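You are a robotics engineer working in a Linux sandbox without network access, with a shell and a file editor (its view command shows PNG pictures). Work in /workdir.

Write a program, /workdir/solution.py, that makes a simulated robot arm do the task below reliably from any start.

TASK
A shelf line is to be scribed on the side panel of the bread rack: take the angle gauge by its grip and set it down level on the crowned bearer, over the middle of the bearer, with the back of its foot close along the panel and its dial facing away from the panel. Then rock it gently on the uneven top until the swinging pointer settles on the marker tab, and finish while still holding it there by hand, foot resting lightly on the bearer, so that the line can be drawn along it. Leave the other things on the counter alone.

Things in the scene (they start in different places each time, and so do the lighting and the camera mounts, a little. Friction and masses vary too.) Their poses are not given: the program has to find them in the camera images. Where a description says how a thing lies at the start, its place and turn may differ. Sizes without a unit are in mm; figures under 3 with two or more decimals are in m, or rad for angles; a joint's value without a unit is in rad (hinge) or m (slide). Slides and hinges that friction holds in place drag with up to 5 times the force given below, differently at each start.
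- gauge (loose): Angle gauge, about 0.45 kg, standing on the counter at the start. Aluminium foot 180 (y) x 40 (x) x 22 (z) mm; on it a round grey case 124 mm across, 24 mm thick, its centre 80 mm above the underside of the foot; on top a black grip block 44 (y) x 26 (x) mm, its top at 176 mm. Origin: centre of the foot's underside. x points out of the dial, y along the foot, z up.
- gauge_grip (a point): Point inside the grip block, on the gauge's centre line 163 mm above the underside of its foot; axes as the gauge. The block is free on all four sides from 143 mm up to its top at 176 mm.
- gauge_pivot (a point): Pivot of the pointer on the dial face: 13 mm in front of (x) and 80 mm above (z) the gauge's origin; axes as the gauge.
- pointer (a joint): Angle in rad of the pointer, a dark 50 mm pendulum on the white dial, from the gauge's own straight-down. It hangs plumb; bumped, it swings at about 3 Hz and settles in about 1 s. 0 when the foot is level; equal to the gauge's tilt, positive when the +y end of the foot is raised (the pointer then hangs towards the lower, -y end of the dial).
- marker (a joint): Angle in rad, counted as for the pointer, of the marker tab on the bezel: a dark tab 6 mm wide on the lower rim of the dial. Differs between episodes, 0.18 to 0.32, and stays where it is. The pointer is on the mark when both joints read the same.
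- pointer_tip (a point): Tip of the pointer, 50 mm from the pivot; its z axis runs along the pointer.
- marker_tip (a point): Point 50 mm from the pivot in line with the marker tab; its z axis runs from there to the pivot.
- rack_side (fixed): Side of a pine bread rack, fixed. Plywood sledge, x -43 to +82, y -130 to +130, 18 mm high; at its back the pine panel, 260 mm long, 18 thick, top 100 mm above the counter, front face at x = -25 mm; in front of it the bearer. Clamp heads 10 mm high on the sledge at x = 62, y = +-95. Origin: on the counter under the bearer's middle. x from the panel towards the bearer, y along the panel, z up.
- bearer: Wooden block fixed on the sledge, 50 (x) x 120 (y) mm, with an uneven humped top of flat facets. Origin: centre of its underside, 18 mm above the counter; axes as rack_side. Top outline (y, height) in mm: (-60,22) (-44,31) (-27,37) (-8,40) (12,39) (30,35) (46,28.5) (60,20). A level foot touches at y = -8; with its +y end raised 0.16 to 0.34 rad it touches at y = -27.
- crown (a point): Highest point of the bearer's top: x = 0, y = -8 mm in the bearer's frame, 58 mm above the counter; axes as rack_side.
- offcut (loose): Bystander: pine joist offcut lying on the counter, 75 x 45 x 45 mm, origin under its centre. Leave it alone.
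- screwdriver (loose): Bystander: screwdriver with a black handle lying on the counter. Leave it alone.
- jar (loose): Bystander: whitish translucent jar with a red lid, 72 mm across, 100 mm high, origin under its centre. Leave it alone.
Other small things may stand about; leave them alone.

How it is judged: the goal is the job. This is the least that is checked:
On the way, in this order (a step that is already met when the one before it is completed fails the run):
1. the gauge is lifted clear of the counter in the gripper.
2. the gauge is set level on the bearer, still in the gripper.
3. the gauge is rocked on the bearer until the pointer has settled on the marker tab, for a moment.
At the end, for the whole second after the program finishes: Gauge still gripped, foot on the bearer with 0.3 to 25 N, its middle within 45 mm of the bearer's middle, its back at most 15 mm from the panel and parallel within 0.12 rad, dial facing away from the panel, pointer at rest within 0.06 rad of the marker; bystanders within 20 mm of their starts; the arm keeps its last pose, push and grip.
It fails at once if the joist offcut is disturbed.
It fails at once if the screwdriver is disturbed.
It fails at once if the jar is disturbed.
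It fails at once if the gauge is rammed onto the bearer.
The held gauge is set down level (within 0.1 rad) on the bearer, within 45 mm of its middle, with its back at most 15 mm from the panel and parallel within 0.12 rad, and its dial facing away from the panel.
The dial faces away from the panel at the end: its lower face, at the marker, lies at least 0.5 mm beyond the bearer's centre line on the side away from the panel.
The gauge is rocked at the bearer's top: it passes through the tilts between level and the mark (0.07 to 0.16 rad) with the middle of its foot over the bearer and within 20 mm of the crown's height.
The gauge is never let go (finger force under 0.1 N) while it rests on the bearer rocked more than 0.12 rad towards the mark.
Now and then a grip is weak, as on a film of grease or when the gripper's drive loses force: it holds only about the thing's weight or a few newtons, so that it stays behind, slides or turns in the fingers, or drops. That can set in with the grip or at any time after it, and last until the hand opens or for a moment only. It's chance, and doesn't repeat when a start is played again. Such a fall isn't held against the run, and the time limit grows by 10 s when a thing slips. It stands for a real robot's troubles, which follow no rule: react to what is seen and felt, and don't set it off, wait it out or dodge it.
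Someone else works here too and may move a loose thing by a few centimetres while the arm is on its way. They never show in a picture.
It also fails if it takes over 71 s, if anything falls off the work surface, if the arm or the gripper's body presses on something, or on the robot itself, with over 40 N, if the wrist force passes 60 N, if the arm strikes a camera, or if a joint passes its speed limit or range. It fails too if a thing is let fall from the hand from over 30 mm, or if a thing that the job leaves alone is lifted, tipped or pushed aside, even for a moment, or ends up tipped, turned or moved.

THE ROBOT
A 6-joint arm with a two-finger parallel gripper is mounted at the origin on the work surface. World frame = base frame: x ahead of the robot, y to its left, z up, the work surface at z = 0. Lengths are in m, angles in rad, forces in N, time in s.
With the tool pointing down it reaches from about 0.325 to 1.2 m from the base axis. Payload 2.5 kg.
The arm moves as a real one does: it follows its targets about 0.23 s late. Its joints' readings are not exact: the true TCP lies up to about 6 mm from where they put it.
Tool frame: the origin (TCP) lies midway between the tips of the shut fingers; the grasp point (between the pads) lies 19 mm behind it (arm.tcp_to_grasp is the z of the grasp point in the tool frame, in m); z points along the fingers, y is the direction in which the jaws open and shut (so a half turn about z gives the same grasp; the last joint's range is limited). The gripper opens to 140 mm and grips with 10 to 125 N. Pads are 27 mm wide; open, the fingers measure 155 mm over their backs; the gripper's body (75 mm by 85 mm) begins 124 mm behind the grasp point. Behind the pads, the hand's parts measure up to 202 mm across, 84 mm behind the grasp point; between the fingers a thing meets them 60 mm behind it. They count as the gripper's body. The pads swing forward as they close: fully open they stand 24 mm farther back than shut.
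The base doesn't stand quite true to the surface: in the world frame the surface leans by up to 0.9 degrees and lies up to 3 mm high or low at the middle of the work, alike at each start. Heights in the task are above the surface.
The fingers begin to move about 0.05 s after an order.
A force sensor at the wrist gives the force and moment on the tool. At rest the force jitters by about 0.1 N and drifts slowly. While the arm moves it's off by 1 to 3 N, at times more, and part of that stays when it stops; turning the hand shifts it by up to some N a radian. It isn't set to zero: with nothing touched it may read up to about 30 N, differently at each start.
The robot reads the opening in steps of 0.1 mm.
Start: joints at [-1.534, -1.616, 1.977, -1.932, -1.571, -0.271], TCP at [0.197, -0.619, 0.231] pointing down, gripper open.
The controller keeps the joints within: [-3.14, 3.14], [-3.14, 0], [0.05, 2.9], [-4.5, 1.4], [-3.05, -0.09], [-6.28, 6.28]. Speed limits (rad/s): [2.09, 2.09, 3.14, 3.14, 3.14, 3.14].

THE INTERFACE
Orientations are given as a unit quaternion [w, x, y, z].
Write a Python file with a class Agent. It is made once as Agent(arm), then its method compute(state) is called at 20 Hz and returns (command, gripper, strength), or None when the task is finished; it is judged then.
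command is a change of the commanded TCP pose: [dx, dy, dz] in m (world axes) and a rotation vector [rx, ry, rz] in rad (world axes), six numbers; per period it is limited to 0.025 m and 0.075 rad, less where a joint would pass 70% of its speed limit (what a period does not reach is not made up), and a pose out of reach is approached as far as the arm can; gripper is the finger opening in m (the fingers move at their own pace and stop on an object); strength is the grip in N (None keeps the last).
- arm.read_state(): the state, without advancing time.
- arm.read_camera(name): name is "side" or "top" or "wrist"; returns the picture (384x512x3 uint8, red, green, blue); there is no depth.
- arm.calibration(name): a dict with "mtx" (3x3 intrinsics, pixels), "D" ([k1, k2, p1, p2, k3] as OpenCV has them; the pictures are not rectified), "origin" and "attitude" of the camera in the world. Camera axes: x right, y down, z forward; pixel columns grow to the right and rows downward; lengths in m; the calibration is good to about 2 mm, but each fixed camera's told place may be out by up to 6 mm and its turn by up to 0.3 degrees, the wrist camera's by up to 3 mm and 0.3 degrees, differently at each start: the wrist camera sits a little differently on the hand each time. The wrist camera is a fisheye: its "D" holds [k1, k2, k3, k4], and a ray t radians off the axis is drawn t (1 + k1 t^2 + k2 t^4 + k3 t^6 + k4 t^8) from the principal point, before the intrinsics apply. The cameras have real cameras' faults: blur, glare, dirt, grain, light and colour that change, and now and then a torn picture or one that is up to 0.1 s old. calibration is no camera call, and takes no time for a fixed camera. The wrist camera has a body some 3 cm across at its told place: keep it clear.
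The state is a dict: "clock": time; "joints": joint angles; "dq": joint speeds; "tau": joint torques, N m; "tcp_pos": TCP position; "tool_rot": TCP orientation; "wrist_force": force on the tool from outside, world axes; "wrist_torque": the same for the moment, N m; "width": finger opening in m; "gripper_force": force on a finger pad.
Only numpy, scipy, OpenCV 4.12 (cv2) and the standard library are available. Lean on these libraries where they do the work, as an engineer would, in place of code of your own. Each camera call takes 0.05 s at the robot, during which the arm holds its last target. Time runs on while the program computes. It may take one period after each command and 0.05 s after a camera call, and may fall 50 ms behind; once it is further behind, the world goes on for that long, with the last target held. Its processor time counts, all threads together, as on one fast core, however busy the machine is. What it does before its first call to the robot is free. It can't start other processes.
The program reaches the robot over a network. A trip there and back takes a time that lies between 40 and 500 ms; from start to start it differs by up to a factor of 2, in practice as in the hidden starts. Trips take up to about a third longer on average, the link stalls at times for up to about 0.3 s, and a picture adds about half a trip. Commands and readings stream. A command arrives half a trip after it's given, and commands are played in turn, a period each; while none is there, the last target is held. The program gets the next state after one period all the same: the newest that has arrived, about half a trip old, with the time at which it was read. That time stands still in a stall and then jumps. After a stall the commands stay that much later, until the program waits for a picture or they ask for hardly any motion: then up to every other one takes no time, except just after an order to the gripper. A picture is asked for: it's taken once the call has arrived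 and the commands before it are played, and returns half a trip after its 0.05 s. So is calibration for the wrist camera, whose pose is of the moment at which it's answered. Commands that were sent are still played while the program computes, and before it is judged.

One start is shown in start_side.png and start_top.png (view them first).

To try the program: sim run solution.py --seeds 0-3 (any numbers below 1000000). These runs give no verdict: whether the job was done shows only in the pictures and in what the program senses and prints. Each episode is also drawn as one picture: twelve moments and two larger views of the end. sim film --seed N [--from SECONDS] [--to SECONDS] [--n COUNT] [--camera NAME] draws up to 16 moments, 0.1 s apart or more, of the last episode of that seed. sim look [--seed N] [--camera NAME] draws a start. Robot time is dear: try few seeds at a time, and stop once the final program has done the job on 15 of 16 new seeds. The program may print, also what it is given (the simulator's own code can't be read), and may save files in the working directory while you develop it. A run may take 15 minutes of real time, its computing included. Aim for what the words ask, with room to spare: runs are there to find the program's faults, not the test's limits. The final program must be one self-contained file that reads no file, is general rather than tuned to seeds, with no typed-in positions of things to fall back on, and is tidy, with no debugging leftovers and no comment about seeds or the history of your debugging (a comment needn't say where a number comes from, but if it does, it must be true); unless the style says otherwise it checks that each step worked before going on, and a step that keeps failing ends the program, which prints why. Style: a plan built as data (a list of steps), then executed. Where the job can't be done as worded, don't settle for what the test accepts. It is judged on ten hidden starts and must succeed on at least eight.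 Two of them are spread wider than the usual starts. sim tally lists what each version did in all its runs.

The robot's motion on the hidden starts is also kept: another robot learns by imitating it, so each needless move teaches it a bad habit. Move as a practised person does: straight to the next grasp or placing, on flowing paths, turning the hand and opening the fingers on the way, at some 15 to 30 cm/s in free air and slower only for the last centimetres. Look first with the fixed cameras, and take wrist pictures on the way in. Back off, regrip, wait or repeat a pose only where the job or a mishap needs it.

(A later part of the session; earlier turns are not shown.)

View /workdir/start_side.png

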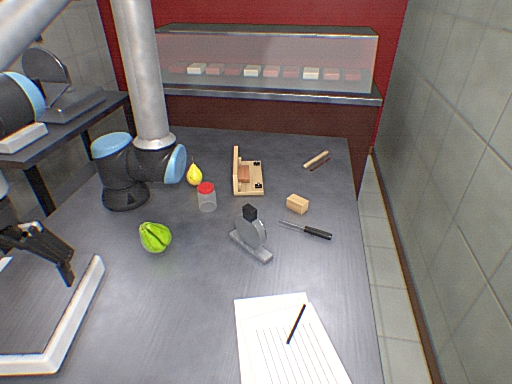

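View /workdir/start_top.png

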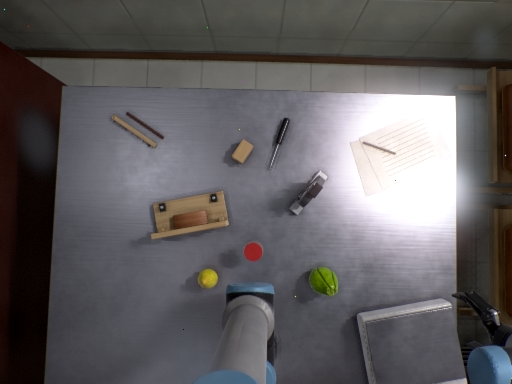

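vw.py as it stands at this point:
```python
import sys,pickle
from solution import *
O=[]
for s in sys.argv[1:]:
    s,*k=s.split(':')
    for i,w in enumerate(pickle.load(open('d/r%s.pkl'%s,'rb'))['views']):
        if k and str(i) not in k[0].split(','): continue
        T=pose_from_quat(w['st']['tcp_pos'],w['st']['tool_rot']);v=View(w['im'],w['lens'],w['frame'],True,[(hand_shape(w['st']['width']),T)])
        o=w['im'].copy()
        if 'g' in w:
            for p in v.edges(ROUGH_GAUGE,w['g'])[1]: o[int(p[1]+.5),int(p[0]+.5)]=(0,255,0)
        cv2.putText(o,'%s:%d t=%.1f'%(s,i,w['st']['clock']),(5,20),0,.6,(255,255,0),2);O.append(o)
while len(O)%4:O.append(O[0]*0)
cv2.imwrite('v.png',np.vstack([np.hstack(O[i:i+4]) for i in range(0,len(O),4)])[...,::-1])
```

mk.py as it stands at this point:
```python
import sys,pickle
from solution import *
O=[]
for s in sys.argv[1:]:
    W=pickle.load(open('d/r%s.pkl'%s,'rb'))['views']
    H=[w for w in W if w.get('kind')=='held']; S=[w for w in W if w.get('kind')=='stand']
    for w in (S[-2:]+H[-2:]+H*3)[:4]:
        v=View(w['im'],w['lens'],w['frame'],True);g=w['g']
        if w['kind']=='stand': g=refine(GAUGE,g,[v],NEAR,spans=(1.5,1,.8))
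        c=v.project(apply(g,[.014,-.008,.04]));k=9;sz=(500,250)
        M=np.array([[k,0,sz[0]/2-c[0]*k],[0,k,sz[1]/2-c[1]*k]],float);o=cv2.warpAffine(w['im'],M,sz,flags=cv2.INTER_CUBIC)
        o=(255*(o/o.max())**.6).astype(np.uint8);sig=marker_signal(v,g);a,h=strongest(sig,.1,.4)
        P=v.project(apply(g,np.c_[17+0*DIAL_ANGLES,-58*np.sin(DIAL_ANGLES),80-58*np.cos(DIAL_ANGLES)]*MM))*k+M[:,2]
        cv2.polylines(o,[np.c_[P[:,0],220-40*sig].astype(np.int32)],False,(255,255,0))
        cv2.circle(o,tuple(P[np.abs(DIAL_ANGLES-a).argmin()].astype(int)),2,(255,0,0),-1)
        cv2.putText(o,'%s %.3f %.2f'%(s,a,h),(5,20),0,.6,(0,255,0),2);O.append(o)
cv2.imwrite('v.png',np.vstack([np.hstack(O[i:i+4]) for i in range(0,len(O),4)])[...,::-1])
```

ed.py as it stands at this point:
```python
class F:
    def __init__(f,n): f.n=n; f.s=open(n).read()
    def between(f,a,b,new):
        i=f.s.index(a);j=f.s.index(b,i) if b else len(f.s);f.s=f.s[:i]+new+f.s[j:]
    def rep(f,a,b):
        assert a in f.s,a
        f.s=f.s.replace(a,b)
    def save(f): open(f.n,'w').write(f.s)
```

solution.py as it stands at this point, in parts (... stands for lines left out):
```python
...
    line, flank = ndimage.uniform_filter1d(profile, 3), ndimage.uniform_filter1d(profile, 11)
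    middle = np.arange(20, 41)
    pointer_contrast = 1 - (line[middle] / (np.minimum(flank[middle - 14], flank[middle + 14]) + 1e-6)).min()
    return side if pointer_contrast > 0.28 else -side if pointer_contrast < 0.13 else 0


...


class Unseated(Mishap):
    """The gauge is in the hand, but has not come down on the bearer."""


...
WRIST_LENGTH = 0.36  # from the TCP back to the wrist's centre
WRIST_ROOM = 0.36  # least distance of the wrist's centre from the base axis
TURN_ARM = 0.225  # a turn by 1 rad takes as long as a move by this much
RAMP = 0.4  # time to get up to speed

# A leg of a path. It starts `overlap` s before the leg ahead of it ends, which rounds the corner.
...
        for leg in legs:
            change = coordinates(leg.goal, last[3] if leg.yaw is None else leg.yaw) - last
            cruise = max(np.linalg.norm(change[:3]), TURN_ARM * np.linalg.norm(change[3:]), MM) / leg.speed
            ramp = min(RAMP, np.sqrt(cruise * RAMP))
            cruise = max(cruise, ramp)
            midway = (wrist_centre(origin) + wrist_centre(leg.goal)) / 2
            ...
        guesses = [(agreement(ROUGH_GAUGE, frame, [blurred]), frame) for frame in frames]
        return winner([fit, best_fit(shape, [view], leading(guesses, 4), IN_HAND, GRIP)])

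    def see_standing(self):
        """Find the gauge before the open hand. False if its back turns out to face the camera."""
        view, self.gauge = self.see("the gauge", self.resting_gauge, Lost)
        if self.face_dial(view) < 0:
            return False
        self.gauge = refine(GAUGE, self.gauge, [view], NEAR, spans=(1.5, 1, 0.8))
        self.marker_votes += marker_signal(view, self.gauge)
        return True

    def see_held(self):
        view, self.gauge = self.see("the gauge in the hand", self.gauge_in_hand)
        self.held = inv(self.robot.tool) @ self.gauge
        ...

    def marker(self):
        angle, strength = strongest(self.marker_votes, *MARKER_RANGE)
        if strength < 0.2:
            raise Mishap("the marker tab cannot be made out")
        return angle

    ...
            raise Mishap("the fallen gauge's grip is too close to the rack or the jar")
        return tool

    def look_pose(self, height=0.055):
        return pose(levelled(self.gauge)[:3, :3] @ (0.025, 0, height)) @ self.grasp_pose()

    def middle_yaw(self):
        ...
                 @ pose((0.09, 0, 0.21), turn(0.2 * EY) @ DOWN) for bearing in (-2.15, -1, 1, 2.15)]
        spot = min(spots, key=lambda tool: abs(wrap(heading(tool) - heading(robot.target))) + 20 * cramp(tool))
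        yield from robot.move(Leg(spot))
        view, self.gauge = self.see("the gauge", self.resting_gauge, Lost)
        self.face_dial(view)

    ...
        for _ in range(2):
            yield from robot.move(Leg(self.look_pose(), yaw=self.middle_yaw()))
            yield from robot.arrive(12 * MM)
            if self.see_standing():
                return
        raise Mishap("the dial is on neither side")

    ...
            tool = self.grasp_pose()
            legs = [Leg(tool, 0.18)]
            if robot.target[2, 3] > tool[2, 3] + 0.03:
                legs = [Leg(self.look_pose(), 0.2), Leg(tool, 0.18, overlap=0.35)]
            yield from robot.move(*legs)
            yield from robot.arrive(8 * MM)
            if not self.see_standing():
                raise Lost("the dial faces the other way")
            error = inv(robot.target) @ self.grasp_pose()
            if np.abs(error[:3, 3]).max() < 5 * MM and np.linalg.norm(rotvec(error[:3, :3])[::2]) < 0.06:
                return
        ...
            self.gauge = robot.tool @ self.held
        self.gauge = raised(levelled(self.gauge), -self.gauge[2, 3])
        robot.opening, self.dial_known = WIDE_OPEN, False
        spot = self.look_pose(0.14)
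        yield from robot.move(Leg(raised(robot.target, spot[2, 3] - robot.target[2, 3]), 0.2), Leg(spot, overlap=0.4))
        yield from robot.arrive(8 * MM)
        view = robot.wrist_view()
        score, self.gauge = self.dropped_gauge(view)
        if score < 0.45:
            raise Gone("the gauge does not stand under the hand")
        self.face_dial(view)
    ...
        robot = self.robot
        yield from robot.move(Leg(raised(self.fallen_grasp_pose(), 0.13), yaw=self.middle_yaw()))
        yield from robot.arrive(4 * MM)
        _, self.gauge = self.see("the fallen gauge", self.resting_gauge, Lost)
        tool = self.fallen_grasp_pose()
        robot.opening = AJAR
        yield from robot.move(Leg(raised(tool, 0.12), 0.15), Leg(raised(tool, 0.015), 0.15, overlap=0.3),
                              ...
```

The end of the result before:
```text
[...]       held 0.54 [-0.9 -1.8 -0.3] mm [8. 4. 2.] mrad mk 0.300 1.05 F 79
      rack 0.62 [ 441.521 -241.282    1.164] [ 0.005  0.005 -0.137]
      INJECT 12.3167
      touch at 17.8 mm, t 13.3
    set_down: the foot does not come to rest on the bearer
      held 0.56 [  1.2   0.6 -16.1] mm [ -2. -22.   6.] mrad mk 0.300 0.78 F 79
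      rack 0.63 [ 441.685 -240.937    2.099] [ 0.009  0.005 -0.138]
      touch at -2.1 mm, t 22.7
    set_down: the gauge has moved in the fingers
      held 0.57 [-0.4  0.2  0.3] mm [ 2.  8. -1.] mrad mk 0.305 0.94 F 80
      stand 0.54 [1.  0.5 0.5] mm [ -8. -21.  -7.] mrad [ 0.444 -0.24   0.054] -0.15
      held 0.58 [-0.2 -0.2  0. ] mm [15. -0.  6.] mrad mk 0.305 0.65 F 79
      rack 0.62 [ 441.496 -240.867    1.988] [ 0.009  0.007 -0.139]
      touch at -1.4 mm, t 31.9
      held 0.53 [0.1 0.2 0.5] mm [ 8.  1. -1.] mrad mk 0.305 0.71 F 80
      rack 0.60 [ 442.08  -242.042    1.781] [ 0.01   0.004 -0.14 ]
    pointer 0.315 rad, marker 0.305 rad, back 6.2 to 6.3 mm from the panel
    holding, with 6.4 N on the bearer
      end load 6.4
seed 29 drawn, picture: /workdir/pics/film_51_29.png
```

```bash
cd /workdir; python3 vw.py 28e:0,1,2,6 29f:0,1,2,3; cp v.png v2.png; python3 mk.py 28e 29f 11d
```

View /workdir/v2.png

View /workdir/v.png

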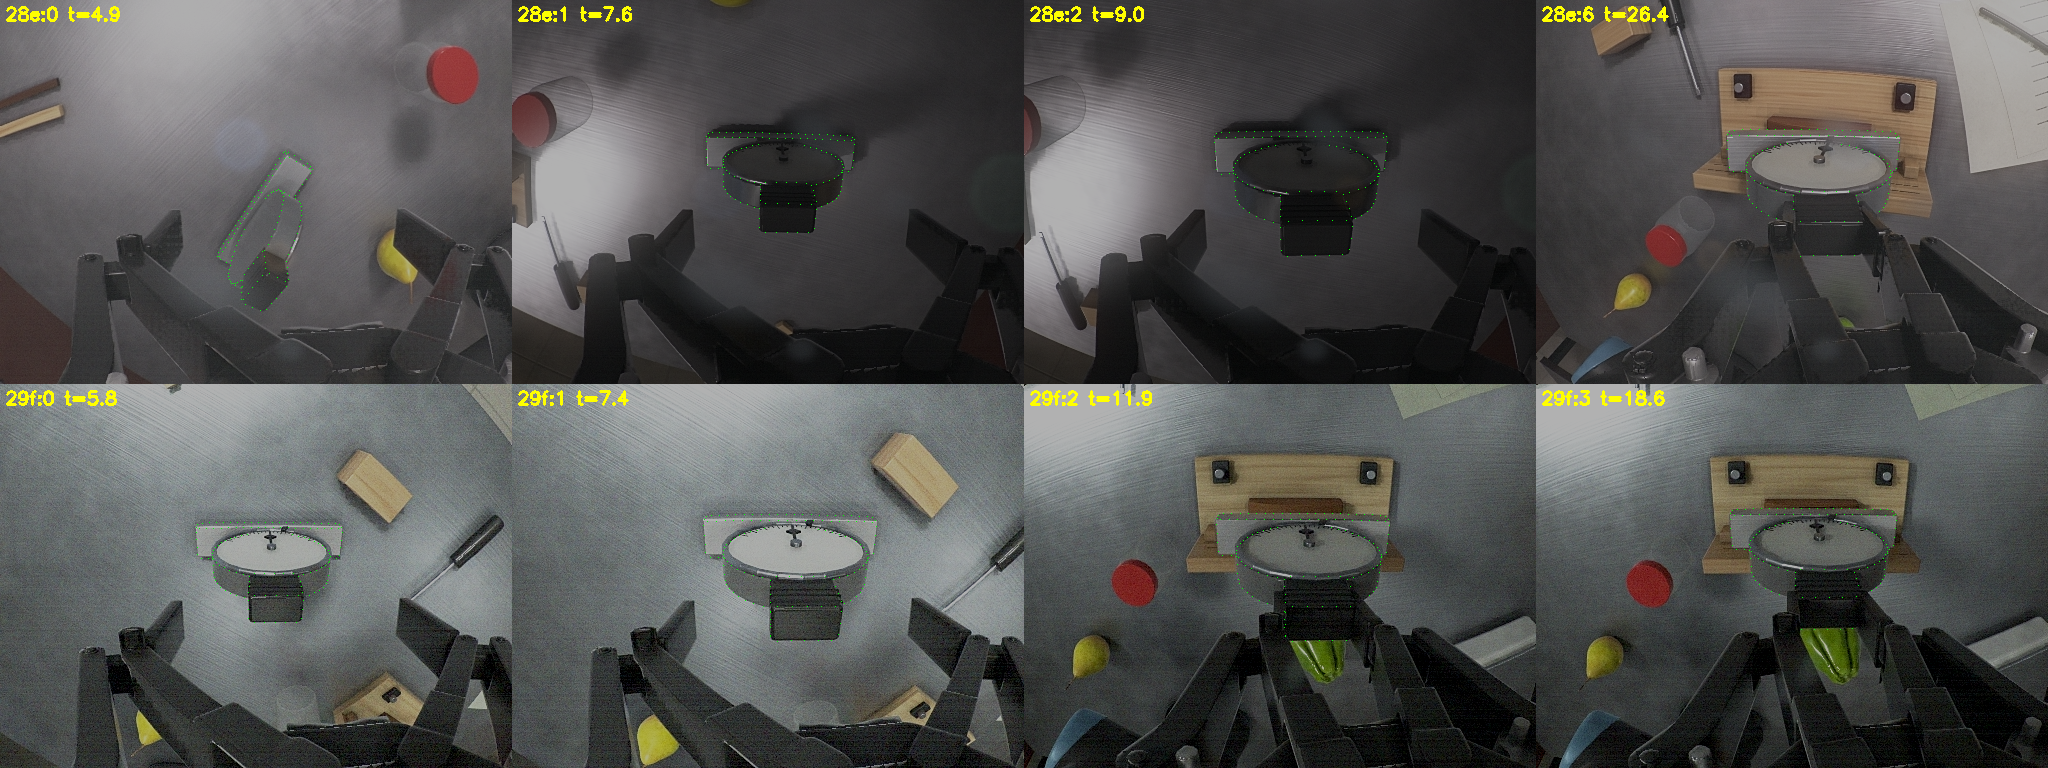

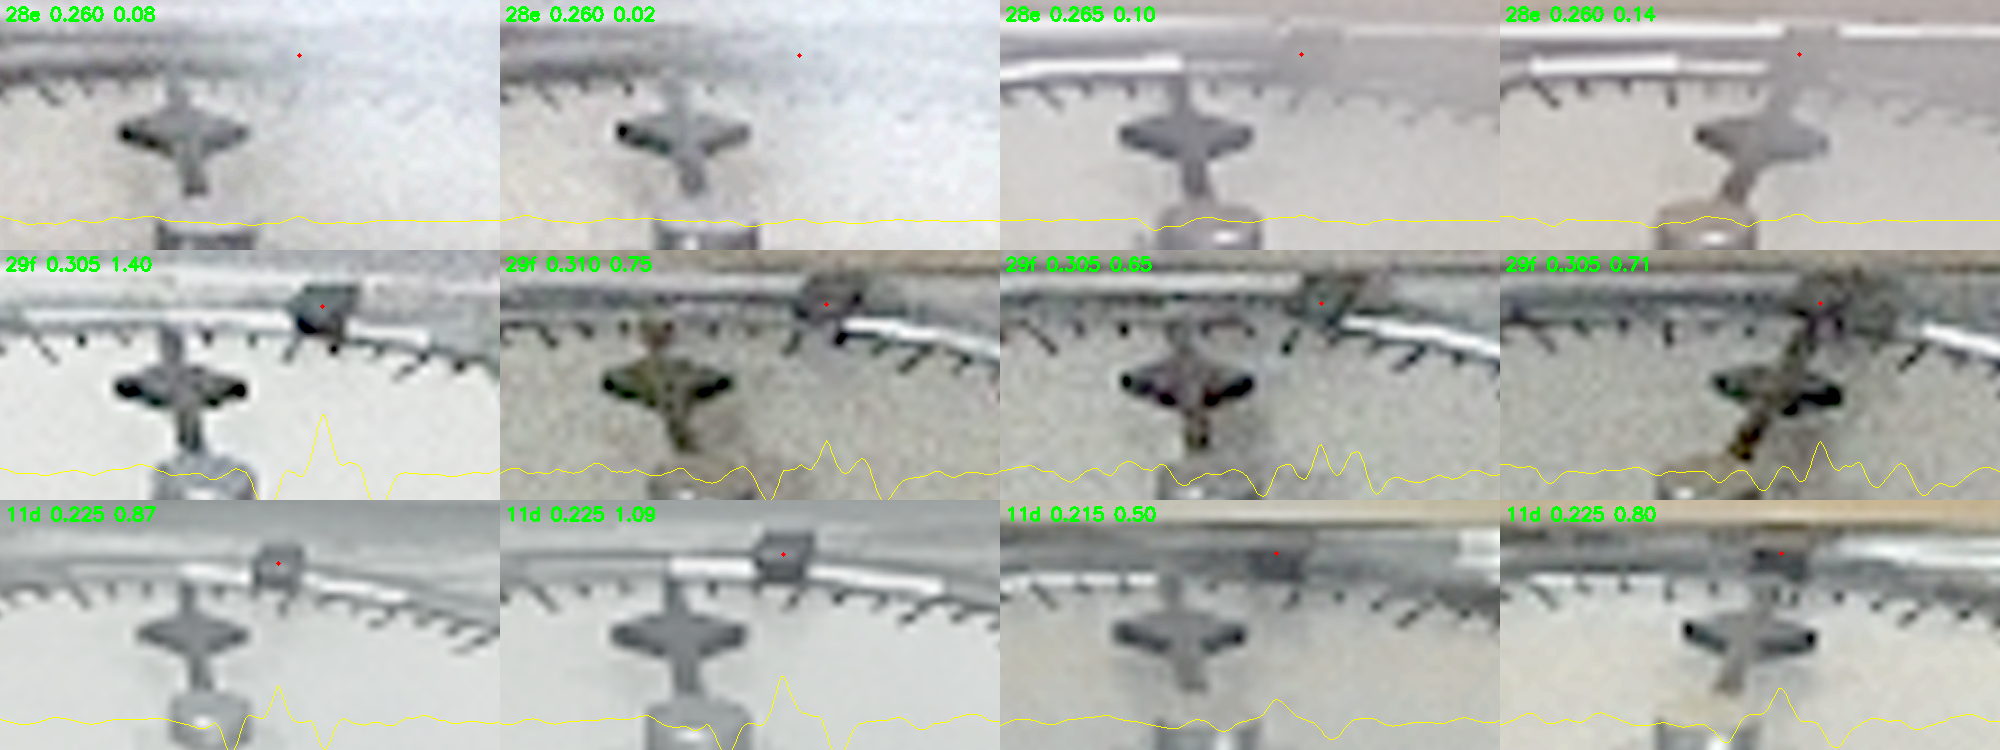

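```bash
cd /workdir; python3 - <<'E'
from ed import F
f=F('p2.py')
f.rep('''    def look_pose(self, height=0.055):
        return pose(levelled(self.gauge)[:3, :3] @ (0.025, 0, height)) @ self.grasp_pose()''','''    def look_pose(self, offset=(0.06, 0, 0.055)):
        """Short of the grasp. The dial shows in another part of the picture there, in case the lens is dirty."""
        return pose(levelled(self.gauge)[:3, :3] @ offset) @ self.grasp_pose()''')
f.rep("self.look_pose(0.14)","self.look_pose((0.025, 0, 0.14))")
f.rep("RAMP = 0.4 ","SPIN_RATE = 1.6  # of the last joint, which also has to undo the turn of the base\nRAMP = 0.4 ")
f.rep('''            ramp = min(RAMP''','''            bearings = [np.arctan2(*wrist_centre(tool)[::-1]) for tool in (origin, leg.goal)]
            cruise = max(cruise, abs(1.3 * (bearings[1] - bearings[0]) - change[3]) / SPIN_RATE)
            ramp = min(RAMP''')
f.between("    def see_standing","    def see_held(",'''    def see_standing(self):
        view, self.gauge = self.see("the gauge", self.resting_gauge, Lost)
        return view

    def read_marker(self, view):
        self.gauge = refine(GAUGE, self.gauge, [view], NEAR, spans=(1.5, 1, 0.8))
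        self.marker_votes += marker_signal(view, self.gauge)

''')
f.rep('''        view, self.gauge = self.see("the gauge", self.resting_gauge, Lost)
        self.face_dial(view)''','''        self.face_dial(self.see_standing())''')
f.rep('''            if self.see_standing():
                return''','''            view = self.see_standing()
            if self.face_dial(view) >= 0:
                self.read_marker(view)
                return''')
f.rep('''            if not self.see_standing():
                raise Lost("the dial faces the other way")
''','''            self.read_marker(self.see_standing())
''')
f.rep('''        _, self.gauge = self.see("the fallen gauge", self.resting_gauge, Lost)
''','''        self.see_standing()
''')
f.s=f.s.replace("see_standing","see_resting")
f.rep('''strength < 0.2:
            raise Mishap(''','''strength < 0.05:
            raise Unseated(''')
f.rep('"""The gauge is in the hand, but has not come down on the bearer."""','"""The gauge is in the hand, but has to be looked at and set down afresh."""')
f.rep("if score < 0.45:","if score < 0.4:")
f.rep("Leg(tool, 0.18, overlap=0.35)","Leg(tool, 0.2, overlap=0.35)")
f.save()
f=F('p1.py')
f.rep("    return side if pointer_contrast > 0.28 else -side if pointer_contrast < 0.13 else 0","    blank, marked = (0.08, 0.18) if view.fisheye else (0.13, 0.28)\n    return side if pointer_contrast > marked else -side if pointer_contrast < blank else 0")
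f.save()
E
cat p1.py p2.py > solution.py; sed 's/^    blank, marked/    print("%.2f"%pointer_contrast,end=" ")\n&/' solution.py > dbg.py; python3 - <<'E'
from dbg import *
import pickle,glob
for f in sorted(glob.glob('d/r*.pkl')):
    print(f,end=' ')
    for w in pickle.load(open(f,'rb'))['views']:
        if w.get('kind')=='stand': dial_side(View(w['im'],w['lens'],w['frame'],True),w['g'])
    print()
D=[pickle.load(open('d/s%d.pkl'%s,'rb')) for s in range(20)]
for s,d in enumerate(D):
    V=[View(d[n][0],d[n][1],pose_from_quat(d[n][1]['origin'],d[n][1]['attitude'])) for n in('top','side')]
    b,r=find_rack(V);W=[v.past(RACK,r) for v in V];a,g=pick_gauge(W,survey(ROUGH_GAUGE,W,STANDING,2))
    print(dial_side(W[1],g),'seed',s,'%.2f %.2f err %.0f'%(b,a,1e3*np.linalg.norm((g-pickle.load(open('d/f%d.pkl'%s,'rb'))[0])[:2,3])))
E
sed -n '/what can go wrong/,$p' solution.py | head -330
```

```bash
cd /workdir; sed -n '/what can go wrong/,$p' solution.py | tail -n +331; awk 'length>120{print FILENAME": "FNR}' solution.py
```

```text
d/r0.pkl 0.01 0.59 0.60 
d/r11d.pkl 0.49 0.52 0.01 0.01 -0.01 0.49 0.52 
d/r13e.pkl 0.58 0.58 
d/r18.pkl 0.43 0.46 0.46 
d/r20.pkl 0.71 0.68 
d/r21.pkl 0.76 0.74 
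d/r21c.pkl 0.77 0.74 -0.06 
d/r21d.pkl 0.73 0.75 -0.03 
d/r22.pkl 0.69 0.72 
d/r22c.pkl 0.70 0.72 0.63 0.73 0.74 0.68 0.66 0.70 
d/r23.pkl 0.55 0.64 
d/r24.pkl 0.00 0.49 0.52 
d/r25.pkl 0.64 0.64 
d/r25c.pkl 0.62 0.62 -0.01 
d/r26a.pkl 0.46 0.40 0.44 0.43 0.42 
d/r27b.pkl 0.43 0.57 0.64 
d/r28e.pkl 0.01 0.51 0.50 0.46 
d/r29f.pkl 0.62 0.61 0.63 
d/r4.pkl 0.61 
d/r9.pkl 0.43 
0 seed 0 0.62 0.50 err 1
0.54 -1 seed 1 0.65 0.60 err 1
0.69 -1 seed 2 0.65 0.54 err 2
0.01 1 seed 3 0.55 0.52 err 1
0.76 -1 seed 4 0.57 0.41 err 0
-0.03 1 seed 5 0.48 0.45 err 0
0.05 1 seed 6 0.58 0.54 err 0
0.01 1 seed 7 0.63 0.44 err 1
-0.01 1 seed 8 0.63 0.47 err 0
-0.02 1 seed 9 0.43 0.47 err 2
-0.00 1 seed 10 0.66 0.44 err 1
-0.02 1 seed 11 0.64 0.47 err 2
0.72 -1 seed 12 0.60 0.48 err 2
-0.05 1 seed 13 0.46 0.39 err 2
-0.00 1 seed 14 0.64 0.46 err 1
-0.00 1 seed 15 0.64 0.44 err 1
0.76 -1 seed 16 0.64 0.51 err 0
0.44 -1 seed 17 0.53 0.41 err 1
0 seed 18 0.57 0.40 err 0
0.59 -1 seed 19 0.58 0.51 err 1
# ---------------------------------------------------------------- what can go wrong

class Mishap(Exception):
    """A step did not work. Unless a subclass calls for a remedy, the step is tried again."""


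class Missed(Mishap):
    """The gauge stands before the hand, but is not properly in the fingers."""


class Weak(Mishap):
    """The grip has lost its force while the gauge is still over the place it was taken from."""


class Lost(Mishap):
    """The gauge has left the hand, or is not where it was."""


class Gone(Mishap):
    """The gauge does not stand anywhere under the hand."""


class Toppled(Mishap):
    """The gauge lies on its side."""


class Unseated(Mishap):
    """The gauge is in the hand, but has to be looked at and set down afresh."""


class Slipped(Mishap):
    """The gauge is on the bearer, but out of place or poorly held."""


# ---------------------------------------------------------------- the robot

DOWN = np.diag([1.0, -1.0, -1.0])  # tool pointing down, with the wrist camera on the +x side
WRIST_LENGTH = 0.36  # from the TCP back to the wrist's centre
WRIST_ROOM = 0.36  # least distance of the wrist's centre from the base axis
TURN_ARM = 0.225  # a turn by 1 rad takes as long as a move by this much
SPIN_RATE = 1.6  # of the last joint, which also has to undo the turn of the base
RAMP = 0.4  # time to get up to speed

# A leg of a path. It starts `overlap` s before the leg ahead of it ends, which rounds the corner.
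# The hand turns the short way, unless `yaw` says near which heading, whole turns counted, it is to end.
Leg = namedtuple("Leg", "goal speed overlap yaw", defaults=(0.28, 0.0, None))


def hand_shape(width, spacing=1.0):
    """The fingers and their links, roughly, in the tool frame."""
    gap = width / 2 / MM
    tip = -24 * (gap / 70) ** 2
    return Shape([box(-thick, thick, *sorted((side * inner, side * outer)), back, front)
                  for side in (-1, 1)
                  for thick, inner, outer, back, front in ((14, gap, gap + 9, tip - 66, tip),
                                                           (19, gap, gap + 38, -150, tip - 64))], spacing)


# The gripper's body, the wrist camera and the wrist, roughly, in the tool frame.
HAND_BODY = Shape([box(-38, 38, -62, 62, -250, -143), box(38, 86, -40, 0, -245, -205),
                   box(-55, 55, -55, 55, -420, -250)], 20 * MM)


def wrist_centre(tool):
    return apply(tool, -WRIST_LENGTH * EZ)[:2]


def cramp(tool):
    """By how much a tool pose brings the wrist too near the base."""
    return max(0.0, WRIST_ROOM - np.linalg.norm(wrist_centre(tool)))


def progress(time, cruise, ramp):
    """Share of a leg that is done at a time, when its speed rises and falls smoothly over `ramp`."""
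    def run(t):
        rising = np.clip(t, 0, ramp)
        return (rising - ramp / np.pi * np.sin(np.pi * rising / ramp)) / 2 + max(t - ramp, 0)
    return (run(time) - run(time - cruise)) / cruise


class Robot:
    """The arm's senses and its commanded pose. Motions are generators that yield once per period."""

    def __init__(self, arm, state):
        self.arm, self.state = arm, state
        self.sent = self.target = self.tool
        self.opening = state["width"]
        self.yaw = heading(self.target @ pose(rotation=DOWN))  # of the target, counted through whole turns
        self.forces = deque([state["wrist_force"]], maxlen=4)
        self.trip = 0.2  # network delay there and back, timed with the fixed cameras' pictures
        self.lenses = {name: arm.calibration(name) for name in ("top", "side", "wrist")}
        self.hand_eye = inv(self.tool) @ self.told_pose("wrist")

    def told_pose(self, camera):
        return pose_from_quat(self.lenses[camera]["origin"], self.lenses[camera]["attitude"])

    def sense(self, state):
        self.state = state
        self.forces.append(state["wrist_force"])

    @property
    def tool(self):
        return pose_from_quat(self.state["tcp_pos"], self.state["tool_rot"])

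    @property
    def force(self):
        return np.mean(self.forces, axis=0)

    def command(self):
        """The change of the target since the last command."""
        before, self.sent = self.sent, self.target
        return np.r_[self.sent[:3, 3] - before[:3, 3], rotvec(self.sent[:3, :3] @ before[:3, :3].T)]

    def fixed_views(self):
        began = self.arm.read_state()["clock"]
        pictures = {name: self.arm.read_camera(name) for name in ("top", "side")}
        self.trip = np.clip((self.arm.read_state()["clock"] - began - 0.1) / 3, 0.1, 0.5)
        return [View(picture, self.lenses[name], self.told_pose(name)) for name, picture in pictures.items()]

    def wrist_view(self):
        picture = self.arm.read_camera("wrist")
        self.sense(self.arm.read_state())
        return View(picture, self.lenses["wrist"], self.tool @ self.hand_eye, True,
                    [(hand_shape(self.state["width"]), self.tool)])

    def pause(self, seconds):
        for _ in range(round(seconds / PERIOD)):
            yield

    def arrive(self, within):
        """Wait for the arm to catch up with its target. If it stays short, go on from where it is."""
        for _ in range(round(2 / PERIOD)):
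            error = inv(self.target) @ self.tool
            if np.linalg.norm(error[:3, 3]) + 0.1 * np.linalg.norm(rotvec(error[:3, :3])) < within:
                return
            yield
        self.sent = self.target = self.tool
        raise Mishap("the arm does not get to its target")

    def move(self, *legs):
        """Follow the legs in one flowing motion."""
        def coordinates(tool, near):
            yaw = near + wrap(heading(tool @ pose(rotation=DOWN)) - near)
            return np.r_[tool[:3, 3], yaw, rotvec(turn(-yaw * EZ) @ tool[:3, :3] @ DOWN)]

        first = last = coordinates(self.target, self.yaw)
        origin, end, timed = self.target, 0.0, []
        for leg in legs:
            change = coordinates(leg.goal, last[3] if leg.yaw is None else leg.yaw) - last
            cruise = max(np.linalg.norm(change[:3]), TURN_ARM * np.linalg.norm(change[3:]), MM) / leg.speed
            bearings = [np.arctan2(*wrist_centre(tool)[::-1]) for tool in (origin, leg.goal)]
            cruise = max(cruise, abs(1.3 * (bearings[1] - bearings[0]) - change[3]) / SPIN_RATE)
            ramp = min(RAMP, np.sqrt(cruise * RAMP))
            cruise = max(cruise, ramp)
            midway = (wrist_centre(origin) + wrist_centre(leg.goal)) / 2
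            room = WRIST_ROOM - max(cramp(origin), cramp(leg.goal))
            length = np.linalg.norm(change[:2])
            bow = unit(midway) * max(0, room + 0.1 * length - np.linalg.norm(midway))  # round the base
            start = max(0.0, end - leg.overlap)
            timed.append((start, cruise, ramp, change, np.pad(bow, (0, 5))))
            origin, last, end = leg.goal, last + change, max(end, start + cruise + ramp)
        for time in np.arange(1, np.ceil(end / PERIOD) + 1) * PERIOD:
            now = first.copy()
            for start, cruise, ramp, change, bow in timed:
                share = progress(time - start, cruise, ramp)
                now += share * change + 4 * share * (1 - share) * bow
            self.yaw, self.target = now[3], pose(now[:3], turn(now[3] * EZ) @ turn(now[4:]) @ DOWN)
            yield


# ---------------------------------------------------------------- the job

STRENGTH = 80.0
GRIP_WIDTH = 44 * MM
WIDE_OPEN, AJAR = 140 * MM, 76 * MM
CARRY_HEIGHT = 135 * MM  # of the foot, above the panel and the jar
HOVER = np.array([10, 0, 104]) * MM  # the gauge's origin in the rack's frame, for the look before setting it down
SEAT = np.array([1.5, 1, 54]) * MM  # the same on the bearer; the pictures put it about 4 mm low there
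FOOT_BACK = np.array([(-20, -90, 0), (-20, 90, 0)]) * MM
PANEL_FACE = -25 * MM
REST_FORCE = 6.0
STIFFNESS = 17 / MM  # of the arm pressing the gauge on the bearer, N/m
MARKER_RANGE = (0.16, 0.34)
SEEN = 0.3  # least agreement that counts as having seen a thing


def levelled(frame):
    return pose(frame[:3, 3], turn(heading(frame) * EZ))


def trued(frame):
    """A gauge's pose, snapped to standing or lying flat if it nearly is, and its slack for a fit."""
    if frame[2, 2] > np.cos(0.035):
        return levelled(frame), ON_COUNTER
    case = apply(frame, PIVOT[2] * EZ)
    if frame[2, 0] > np.cos(0.2) and case[2] < 0.025 and frame[2, 2] < 0.07:
        return pose(case) @ lying([heading(frame)], FLAT_SLOPE, 0.0)[0], FLAT_ON_COUNTER
    return frame, LOOSE


def raised(frame, height):
    return pose(height * EZ) @ frame


def rolled(tilt):
    """How a level foot moves, in the rack's frame, as it rolls over the bearer's facets to a tilt."""
    crown, corner = (np.r_[0, point] * MM for point in BEARER_TOP[4:6])
    facet = np.arctan2(*(crown - corner)[:0:-1])
    motion = np.eye(4)
    for point, angle in ((crown, min(tilt, facet)), (corner, max(tilt - facet, 0))):
        motion = pose(point, turn(angle * EX)) @ pose(-point) @ motion
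    return motion


class Job:
    """What is known about the scene, and the steps of the work."""

    def __init__(self, robot):
        self.robot = robot
        self.start, self.start_yaw = robot.target, robot.yaw
        self.rack = self.gauge = self.jar = None  # poses in the world
        self.home = None  # where the gauge was first gripped: a free place on the counter
        self.dial_known = False  # if not, self.gauge may be a half turn out
        self.held = self.first_held = None  # the gauge in the tool frame, now and when it was gripped
        self.marker_votes = np.zeros(len(DIAL_ANGLES))
        self.free_force = None  # wrist force with the gauge hanging just above the bearer
        self.seated = None  # target of the tool with the gauge level on the bearer
        self.tilt = self.push = 0.0  # commanded roll from there, and further depth

    # ---- seeing

    def see(self, what, locate, mishap=Mishap):
        """Take wrist pictures until locate(view) gives a (score, pose) that is borne out."""
        for _ in range(3):
            view = self.robot.wrist_view()
            score, frame = locate(view)
            if score > SEEN:
                return view, frame
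        raise mishap(f"the wrist camera does not find {what}")

    def resting_gauge(self, view):
        """Fit the gauge within a few centimetres of where it was."""
        known, slack = trued(self.gauge)
        stances = [spin @ pose(known[2, 3] * EZ, known[:3, :3]) for spin in upright(np.arange(-5, 6) * 0.1)]
        guesses = sweep(ROUGH_GAUGE, [view], known[:2, 3], (0.066, 0.066), 3 * MM, stances)
        return best_fit(ROUGH_GAUGE, [view], leading(guesses, 3) + [known], slack, PIVOT[2] * EZ)

    def dropped_gauge(self, view):
        """Fit the gauge where it may have landed on its foot: on the counter below, or on the bearer."""
        guesses = sweep(ROUGH_GAUGE, [view], self.gauge[:2, 3], (0.13, 0.13), 5 * MM, STANDING)
        fits = [best_fit(ROUGH_GAUGE, [view], leading(guesses, 4) + [self.gauge], ON_COUNTER)]
        if np.linalg.norm((self.gauge - self.rack)[:2, 3]) < 0.1:
            stances = [pose(rotation=self.rack[:3, :3]) @ rolled(tilt) @ pose(SEAT)
                       for tilt in np.arange(-4, 5) * 0.1]
            guesses = sweep(ROUGH_GAUGE, [view], self.rack[:2, 3], (0.03, 0.05), 3 * MM, stances)
            fits.append(best_fit(ROUGH_GAUGE, [view], leading(guesses, 3), LOOSE, PIVOT[2] * EZ))
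        return winner(fits)

    def gauge_in_hand(self, view, shape=GAUGE):
        """Fit the gauge where it should be; failing that, where it may have slid or swung to."""
        self.check_held()
        expected = self.robot.tool @ self.held
        fit = best_fit(shape, [view], [expected], IN_HAND, GRIP)
        if fit[0] > 0.5:
            return fit
        blurred = copy.copy(view)
        blurred.field = cv2.GaussianBlur(view.field, (0, 0), 2)
        frames = [expected @ pose(GRIP + (x, 0, z), turn(swing * EY)) @ pose(-GRIP)
                  for x in (-7 * MM, 0, 7 * MM) for z in np.arange(-27, 10, 9) * MM
                  for swing in np.arange(-4, 5) * 0.05]
        guesses = [(agreement(ROUGH_GAUGE, frame, [blurred]), frame) for frame in frames]
        return winner([fit, best_fit(shape, [view], leading(guesses, 4), IN_HAND, GRIP)])

    def see_resting(self):
        view, self.gauge = self.see("the gauge", self.resting_gauge, Lost)
        return view

    def read_marker(self, view):
        self.gauge = refine(GAUGE, self.gauge, [view], NEAR, spans=(1.5, 1, 0.8))
        self.marker_votes += marker_signal(view, self.gauge)

    def see_held(self):
        view, self.gauge = self.see("the gauge in the hand", self.gauge_in_hand)
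        self.held = inv(self.robot.tool) @ self.gauge
        self.marker_votes += marker_signal(view, self.gauge)
        return view

    def see_held_and_rack(self):
        """Both poses from one picture, so that the errors of camera and arm drop out between them."""
        for _ in range(3):
            view = self.see_held()
            behind = view.past(GAUGE, self.gauge)
            fit = best_fit(RACK, [behind], [self.rack], NEAR)
            if fit[0] < 0.5:
                stances = [raised(stance, self.rack[2, 3])
                           for stance in upright(heading(self.rack) + np.arange(-1, 2) * 0.03)]
                guesses = sweep(ROUGH_RACK, [behind], self.rack[:2, 3], (0.02, 0.02), 2 * MM, stances)
                fit = winner([fit, best_fit(RACK, [behind], leading(guesses, 3), NEAR)])
            if fit[0] > SEEN:
                self.rack = fit[1]
                return view
        raise Mishap("the wrist camera does not find the rack")

    def face_dial(self, view):
        side = dial_side(view, self.gauge)
        self.dial_known = self.dial_known or side != 0
        if side < 0:
            self.gauge = self.gauge @ HALF_TURN
        return side

    def marker(self):
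        angle, strength = strongest(self.marker_votes, *MARKER_RANGE)
        if strength < 0.05:
            raise Unseated("the marker tab cannot be made out")
        return angle

    # ---- feeling

    def firm(self):
        state = self.robot.state
        return abs(state["width"] - GRIP_WIDTH) < 6 * MM and state["gripper_force"] > STRENGTH / 2

    def check_held(self):
        if self.robot.state["width"] < GRIP_WIDTH - 6 * MM:
            raise Lost("the gauge has left the fingers")

    def holding(self, motion):
        """Run a motion for as long as the gauge stays between the fingers."""
        for _ in motion:
            self.check_held()
```

```text
            yield

    def load(self):
        return self.robot.force[2] - self.free_force[2]

    def check_grip(self):
        shift = inv(self.first_held) @ self.held
        if np.linalg.norm((apply(shift, GRIP) - GRIP)[::2]) > 12 * MM or np.linalg.norm(rotvec(shift[:3, :3])) > 0.15:
            raise Slipped("the gauge has moved in the fingers")
        if not self.firm():
            raise Slipped("the grip has lost its force")

    # ---- poses and motions

    def grasp_at(self, point, lean):
        """The tool pose with the jaws across the grip's length, leaning towards the gauge's +x side."""
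        return trued(self.gauge)[0] @ pose(point, turn(lean * EY) @ DOWN) @ pose(-self.robot.arm.tcp_to_grasp * EZ)

    def grasp_pose(self):
        """The hand leans over the dial as far as it has room, so that the camera can read it."""
        return min((self.grasp_at(GRIP + 2 * MM * EZ, lean) for lean in (0.25, 0.2, 0.15, 0.1, 0.05)), key=cramp)

    def clearance(self, tool):
        """How far the half-open hand stays from the tall things on the counter."""
        points = np.vstack([hand_shape(AJAR, 10 * MM).points, HAND_BODY.points])
        return min(shape.distance(apply(inv(frame) @ tool, points))
                   for shape, frame in ((RACK, self.rack), (JAR, self.jar)))

    def fallen_grasp_pose(self):
        """From above, with the fingertips short of the counter."""
        tools = [self.grasp_at(GRIP + (14 * MM, 0, 3 * MM), lean) for lean in (1.15, 1.3, 1.45, 1.6)]
        tool = min(tools, key=lambda tool: (max(0, 15 * MM - self.clearance(tool)), cramp(tool)))
        if self.clearance(tool) < 3 * MM:
            raise Mishap("the fallen gauge's grip is too close to the rack or the jar")
        return tool

    def look_pose(self, offset=(0.06, 0, 0.055)):
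        """Short of the grasp. The dial shows in another part of the picture there, in case the lens is dirty."""
        return pose(levelled(self.gauge)[:3, :3] @ offset) @ self.grasp_pose()

    def middle_yaw(self):
        """Headings within half a turn of this one cost the least turning, on the way in and on to the rack."""
        return (self.start_yaw + self.rack_yaw()) / 2

    def rack_yaw(self):
        return self.start_yaw + wrap(heading(self.rack) - self.start_yaw)

    def tool_for(self, place):
        """The tool pose that holds the gauge level at a place in the rack's frame."""
        return self.rack @ pose(place) @ inv(self.held)

    def lean_on_bearer(self, tilt):
        """One period of resting on the bearer at a tilt, easing the load towards REST_FORCE."""
        short = (REST_FORCE - self.load()) / STIFFNESS
        self.tilt = tilt
        self.push += short * PERIOD * 0.7 / (self.robot.trip + 0.3)
        # A gauge that looks off centre between the jaws mostly shows the error of the camera's mount.
        rack = self.rack @ pose(0.7 * self.held[1, 3] * EY)
        self.robot.target = raised(rack @ rolled(tilt) @ inv(rack) @ self.seated, -self.push - 0.3 * short)

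    def roll_to(self, tilt):
        start, ramp = self.tilt, 0.4
        cruise = max(abs(tilt - start) / 0.14, ramp)
        for time in np.arange(1, np.ceil((cruise + ramp) / PERIOD) + 1) * PERIOD:
            self.lean_on_bearer(start + (tilt - start) * progress(time, cruise, ramp))
            yield

    def rest(self, seconds):
        """Stay on the bearer until the load has been light and sure for a while."""
        steady = 0
        for _ in range(round(4 / PERIOD)):
            self.lean_on_bearer(self.tilt)
            yield
            steady = steady + 1 if REST_FORCE - 2.5 < self.load() < REST_FORCE + 4 else 0
            if steady * PERIOD >= seconds:
                return
        raise Unseated("the foot does not come to rest on the bearer")

    def touch_down(self, seat):
        """Lower the gauge to about a tool pose, creeping for the last millimetres, until it bears."""
        robot = self.robot

        def descent():
            near = np.clip(robot.target[2, 3] - seat[2, 3], 3.5 * MM, 9 * MM)
            yield from robot.move(Leg(raised(seat, near), 0.1), Leg(raised(seat, 3.5 * MM), 0.012, overlap=0.5))
            while robot.target[2, 3] > seat[2, 3] - 12 * MM:
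                robot.target = raised(robot.target, -1.1 * MM * PERIOD / (robot.trip + 0.15))
                yield

        readings = deque([robot.force], maxlen=14)
        for _ in self.holding(descent()):
            self.free_force = np.median(readings, axis=0)
            creeping = robot.tool[2, 3] < seat[2, 3] + 7 * MM
            if robot.state["wrist_force"][2] - self.free_force[2] > (2 if creeping else 4):
                # The arm lags its target; aiming at where it is now leaves just a light load.
                robot.target = raised(robot.target, min(robot.tool[2, 3] - robot.target[2, 3], 15 * MM))
                yield from self.holding(robot.pause(robot.trip + 0.35))
                return
            readings.append(robot.state["wrist_force"])
            yield


    # ---- steps

    def survey(self):
        views = self.robot.fixed_views()
        score, self.rack = find_rack(views)
        if score < SEEN:
            raise Mishap("the fixed cameras do not find the rack")
        views = [view.past(RACK, self.rack) for view in views]
        score, self.gauge = pick_gauge(views, survey(ROUGH_GAUGE, views, STANDING, 2))
        if score < 0.25:
            raise Mishap("the fixed cameras do not find the gauge")
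        self.face_dial(views[1])
        yield

    def find_dial(self):
        """If the fixed cameras saw the gauge edge on, look at one of its faces on the way in."""
        if self.dial_known:
            return
        robot = self.robot
        spots = [levelled(self.gauge) @ pose(rotation=turn(bearing * EZ))
                 @ pose((0.09, 0, 0.21), turn(0.2 * EY) @ DOWN) for bearing in (-2.15, -1, 1, 2.15)]
        spot = min(spots, key=lambda tool: abs(wrap(heading(tool) - heading(robot.target))) + 20 * cramp(tool))
        yield from robot.move(Leg(spot))
        self.face_dial(self.see_resting())

    def approach(self):
        """Come to just above the grip, and see there that the gauge stands as expected."""
        robot = self.robot
        for _ in range(2):
            yield from robot.move(Leg(self.look_pose(), yaw=self.middle_yaw()))
            yield from robot.arrive(12 * MM)
            view = self.see_resting()
            if self.face_dial(view) >= 0:
                self.read_marker(view)
                return
        raise Mishap("the dial is on neither side")

    def reach(self):
        """Bring the open fingers round the grip; follow it if it has been moved meanwhile."""
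        robot = self.robot
        for _ in range(4):
            tool = self.grasp_pose()
            legs = [Leg(tool, 0.18)]
            if robot.target[2, 3] > tool[2, 3] + 0.03:
                legs = [Leg(self.look_pose(), 0.2), Leg(tool, 0.2, overlap=0.35)]
            yield from robot.move(*legs)
            yield from robot.arrive(8 * MM)
            self.read_marker(self.see_resting())
            error = inv(robot.target) @ self.grasp_pose()
            if np.abs(error[:3, 3]).max() < 5 * MM and np.linalg.norm(rotvec(error[:3, :3])[::2]) < 0.06:
                return
        raise Missed("the fingers do not get round the grip")

    def grip(self):
        robot = self.robot
        self.held = self.first_held = inv(robot.target) @ self.gauge
        self.held[1, 3] = 0.0  # the jaws centre it
        self.home = levelled(self.gauge) if self.home is None else self.home
        robot.opening = 0.0
        for _ in range(round((robot.trip + 1.1) / PERIOD)):
            yield
            if self.firm():
                return
        raise Missed("the fingers do not hold the grip firmly")

    def carry(self):
        """Up over whatever stands about, across, and down to just above the bearer."""
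        robot, hover = self.robot, self.tool_for(HOVER)
        above = raised(hover, CARRY_HEIGHT - HOVER[2])
        legs = [Leg(raised(robot.target, above[2, 3] - robot.target[2, 3]), 0.25),
                Leg(above, overlap=0.4, yaw=self.rack_yaw()), Leg(hover, 0.2, overlap=0.35)]
        if np.linalg.norm((hover - robot.target)[:2, 3]) < 0.03 and abs(robot.yaw - self.rack_yaw()) < 0.2:
            legs = legs[2:]
        taken, yaw = robot.target, robot.yaw
        for _ in self.holding(robot.move(*legs)):
            away = np.linalg.norm((robot.target - taken)[:2, 3]) + 0.1 * abs(robot.yaw - yaw)
            if away < 0.02 and not self.firm():
                raise Weak("the grip has lost its force")
            yield
        yield from self.holding(robot.arrive(6 * MM))

    def set_down(self):
        self.see_held_and_rack()
        yield from self.touch_down(self.tool_for(SEAT))
        self.seated, self.tilt, self.push = self.robot.target, 0.0, 0.0
        yield from self.holding(self.rest(0.1))
        self.check_grip()

    def rock(self):
        """Roll to the marker, then read the dial and trim until the pointer is on the tab."""
        error = self.marker() - self.tilt
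        for _ in range(4):
            yield from self.holding(self.roll_to(min(self.tilt + error, 0.37)))
            yield from self.holding(self.rest(0.6))
            rack = self.rack
            view = self.see_held_and_rack()
            placed, self.rack = inv(self.rack) @ self.gauge, rack
            self.check_grip()
            gaps = apply(placed, FOOT_BACK)[:, 0] - PANEL_FACE
            if gaps.max() > 12 * MM or abs(placed[1, 3]) > 20 * MM or placed[0, 0] < np.cos(0.07):
                raise Slipped("the foot is out of place")
            # The pointer hangs plumb, so the gauge's tilt against the rack is a second reading of it.
            tilt = np.arcsin(placed[2, 1])
            pointer, _ = strongest(pointer_signal(view, self.gauge), tilt - 0.04, tilt + 0.04)
            error = self.marker() - (tilt + pointer) / 2
            if abs(error) < 0.025:
                print(f"pointer {pointer:.3f} rad, marker {self.marker():.3f} rad, "
                      f"back {gaps.min() / MM:.1f} to {gaps.max() / MM:.1f} mm from the panel")
                return
        raise Slipped("the pointer does not settle on the marker")

    def hold(self):
        yield from self.holding(self.rest(0.2))
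        self.check_grip()
        print(f"holding, with {self.load():.1f} N on the bearer")

    # ---- steps after a mishap

    def let_go(self):
        robot = self.robot
        robot.opening = max(robot.opening, AJAR)
        for _ in range(round(1.5 / PERIOD)):
            yield
            if robot.state["width"] > AJAR - 10 * MM:
                return
        raise Mishap("the fingers do not open")

    def put_back(self):
        """See how far the gauge has come along, and lower it to where it was taken from."""
        place = self.gauge
        yield from self.holding(self.robot.arrive(4 * MM))
        self.see_held()
        if self.gauge[2, 3] > place[2, 3] + 5 * MM:
            yield from self.touch_down(place @ inv(self.held))
        self.gauge = place

    def unrock(self):
        """Roll back on to the facet next to the crown, where the gauge can stand by itself."""
        yield from self.holding(self.roll_to(-0.05))
        yield from self.holding(self.rest(0.3))
        self.see_held()

    def look_below(self):
        """Look down from above the place where the gauge went missing."""
        robot = self.robot
        if robot.opening == 0:
            self.gauge = robot.tool @ self.held
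        self.gauge = raised(levelled(self.gauge), -self.gauge[2, 3])
        robot.opening, self.dial_known = WIDE_OPEN, False
        spot = self.look_pose((0.025, 0, 0.14))
        yield from robot.move(Leg(raised(robot.target, spot[2, 3] - robot.target[2, 3]), 0.2), Leg(spot, overlap=0.4))
        yield from robot.arrive(8 * MM)
        view = robot.wrist_view()
        score, self.gauge = self.dropped_gauge(view)
        if score < 0.4:
            raise Gone("the gauge does not stand under the hand")
        self.face_dial(view)

    def look_around(self):
        """Get out of the fixed cameras' way, and seek the gauge, standing or fallen."""
        robot = self.robot
        clear = raised(self.start, robot.target[2, 3] - self.start[2, 3])
        yield from robot.move(Leg(clear, yaw=self.start_yaw))
        views = [view.past(RACK, self.rack) for view in robot.fixed_views()]
        score, self.gauge = winner([pick_gauge(views, survey(ROUGH_GAUGE, views, STANDING, 2)),
                                    pick_gauge(views, survey(ROUGH_GAUGE, views, FALLEN, 2), 8, LOOSE)])
        if score < 0.22:
            raise Mishap("the fixed cameras do not find the gauge")
        if self.gauge[2, 2] < 0.7:
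            self.jar = find_jar(views[0])
            raise Toppled("the gauge has fallen over")
        self.face_dial(views[1])

    def reach_fallen(self):
        robot = self.robot
        yield from robot.move(Leg(raised(self.fallen_grasp_pose(), 0.13), yaw=self.middle_yaw()))
        yield from robot.arrive(4 * MM)
        self.see_resting()
        tool = self.fallen_grasp_pose()
        robot.opening = AJAR
        yield from robot.move(Leg(raised(tool, 0.12), 0.15), Leg(raised(tool, 0.015), 0.15, overlap=0.3),
                              Leg(tool, 0.03, overlap=0.4))
        yield from robot.arrive(3 * MM)

    def grip_fallen(self):
        try:
            yield from self.grip()
        except Missed as miss:
            raise Lost(str(miss)) from miss

    def stand_up(self):
        """Turn the gauge upright in the air, and stand it where it stood at first or where it lay."""
        def merit(place):
            tool = place @ inv(self.held)
            return min(self.clearance(tool), 20 * MM), unit(place[:2, 3]) @ -tool[:2, 2]

        robot = self.robot
        lay = pose((*apply(self.gauge, 0.025 * EZ)[:2], self.home[2, 3]), levelled(self.gauge)[:3, :3])
        free = [self.home, lay] if self.gauge[2, 3] < 0.027 else [self.home]
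        place = max((spot @ spin for spot in free for spin in (np.eye(4), HALF_TURN)), key=merit)
        above = raised(place @ inv(self.held), CARRY_HEIGHT)
        yield from self.holding(robot.move(Leg(raised(robot.target, above[2, 3] - robot.target[2, 3]), 0.2),
                                           Leg(above, 0.17, overlap=0.4, yaw=self.middle_yaw())))
        yield from self.holding(robot.arrive(4 * MM))
        _, self.gauge = self.see("the gauge in the hand", lambda view: self.gauge_in_hand(view, ROUGH_GAUGE))
        self.held = inv(robot.tool) @ self.gauge
        yield from self.touch_down(raised(place @ inv(self.held), 4 * MM))
        self.gauge = place


# ---------------------------------------------------------------- the plan

FETCH = [Job.find_dial, Job.approach]
TAKE = [Job.reach, Job.grip]
PLACE = [Job.carry, Job.set_down, Job.rock, Job.hold]
PLAN = [Job.survey, *FETCH, *TAKE, *PLACE]

# What replaces the rest of the plan after each kind of mishap.
REMEDIES = {
    Missed: [Job.let_go, *TAKE, *PLACE],
    Weak: [Job.put_back, Job.let_go, *TAKE, *PLACE],
    Lost: [Job.look_below, *FETCH, *TAKE, *PLACE],
    Gone: [Job.look_around, *FETCH, *TAKE, *PLACE],
    Toppled: [Job.reach_fallen, Job.grip_fallen, Job.stand_up, Job.let_go, Job.look_below, *FETCH, *TAKE, *PLACE],
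    Unseated: PLACE,
    Slipped: [Job.unrock, Job.let_go, *TAKE, *PLACE],
}
TRIES = 4


def execute(job, plan):
    steps, failures = deque(plan), Counter()
    while steps:
        step = steps[0]
        try:
            yield from step(job)
            steps.popleft()
        except Mishap as mishap:
            print(f"{step.__name__}: {mishap}")
            failures[step] += 1
            if failures[step] == TRIES:
                print(f"giving up: {step.__name__} has failed {TRIES} times")
                return
            steps = deque(REMEDIES.get(type(mishap), steps))


class Agent:
    def __init__(self, arm):
        self.robot = Robot(arm, arm.read_state())
        self.job = Job(self.robot)
        self.work = execute(self.job, PLAN)

    def compute(self, state):
        self.robot.sense(state)
        try:
            next(self.work)
        except StopIteration:
            return None
        return self.robot.command(), self.robot.opening, STRENGTH
```

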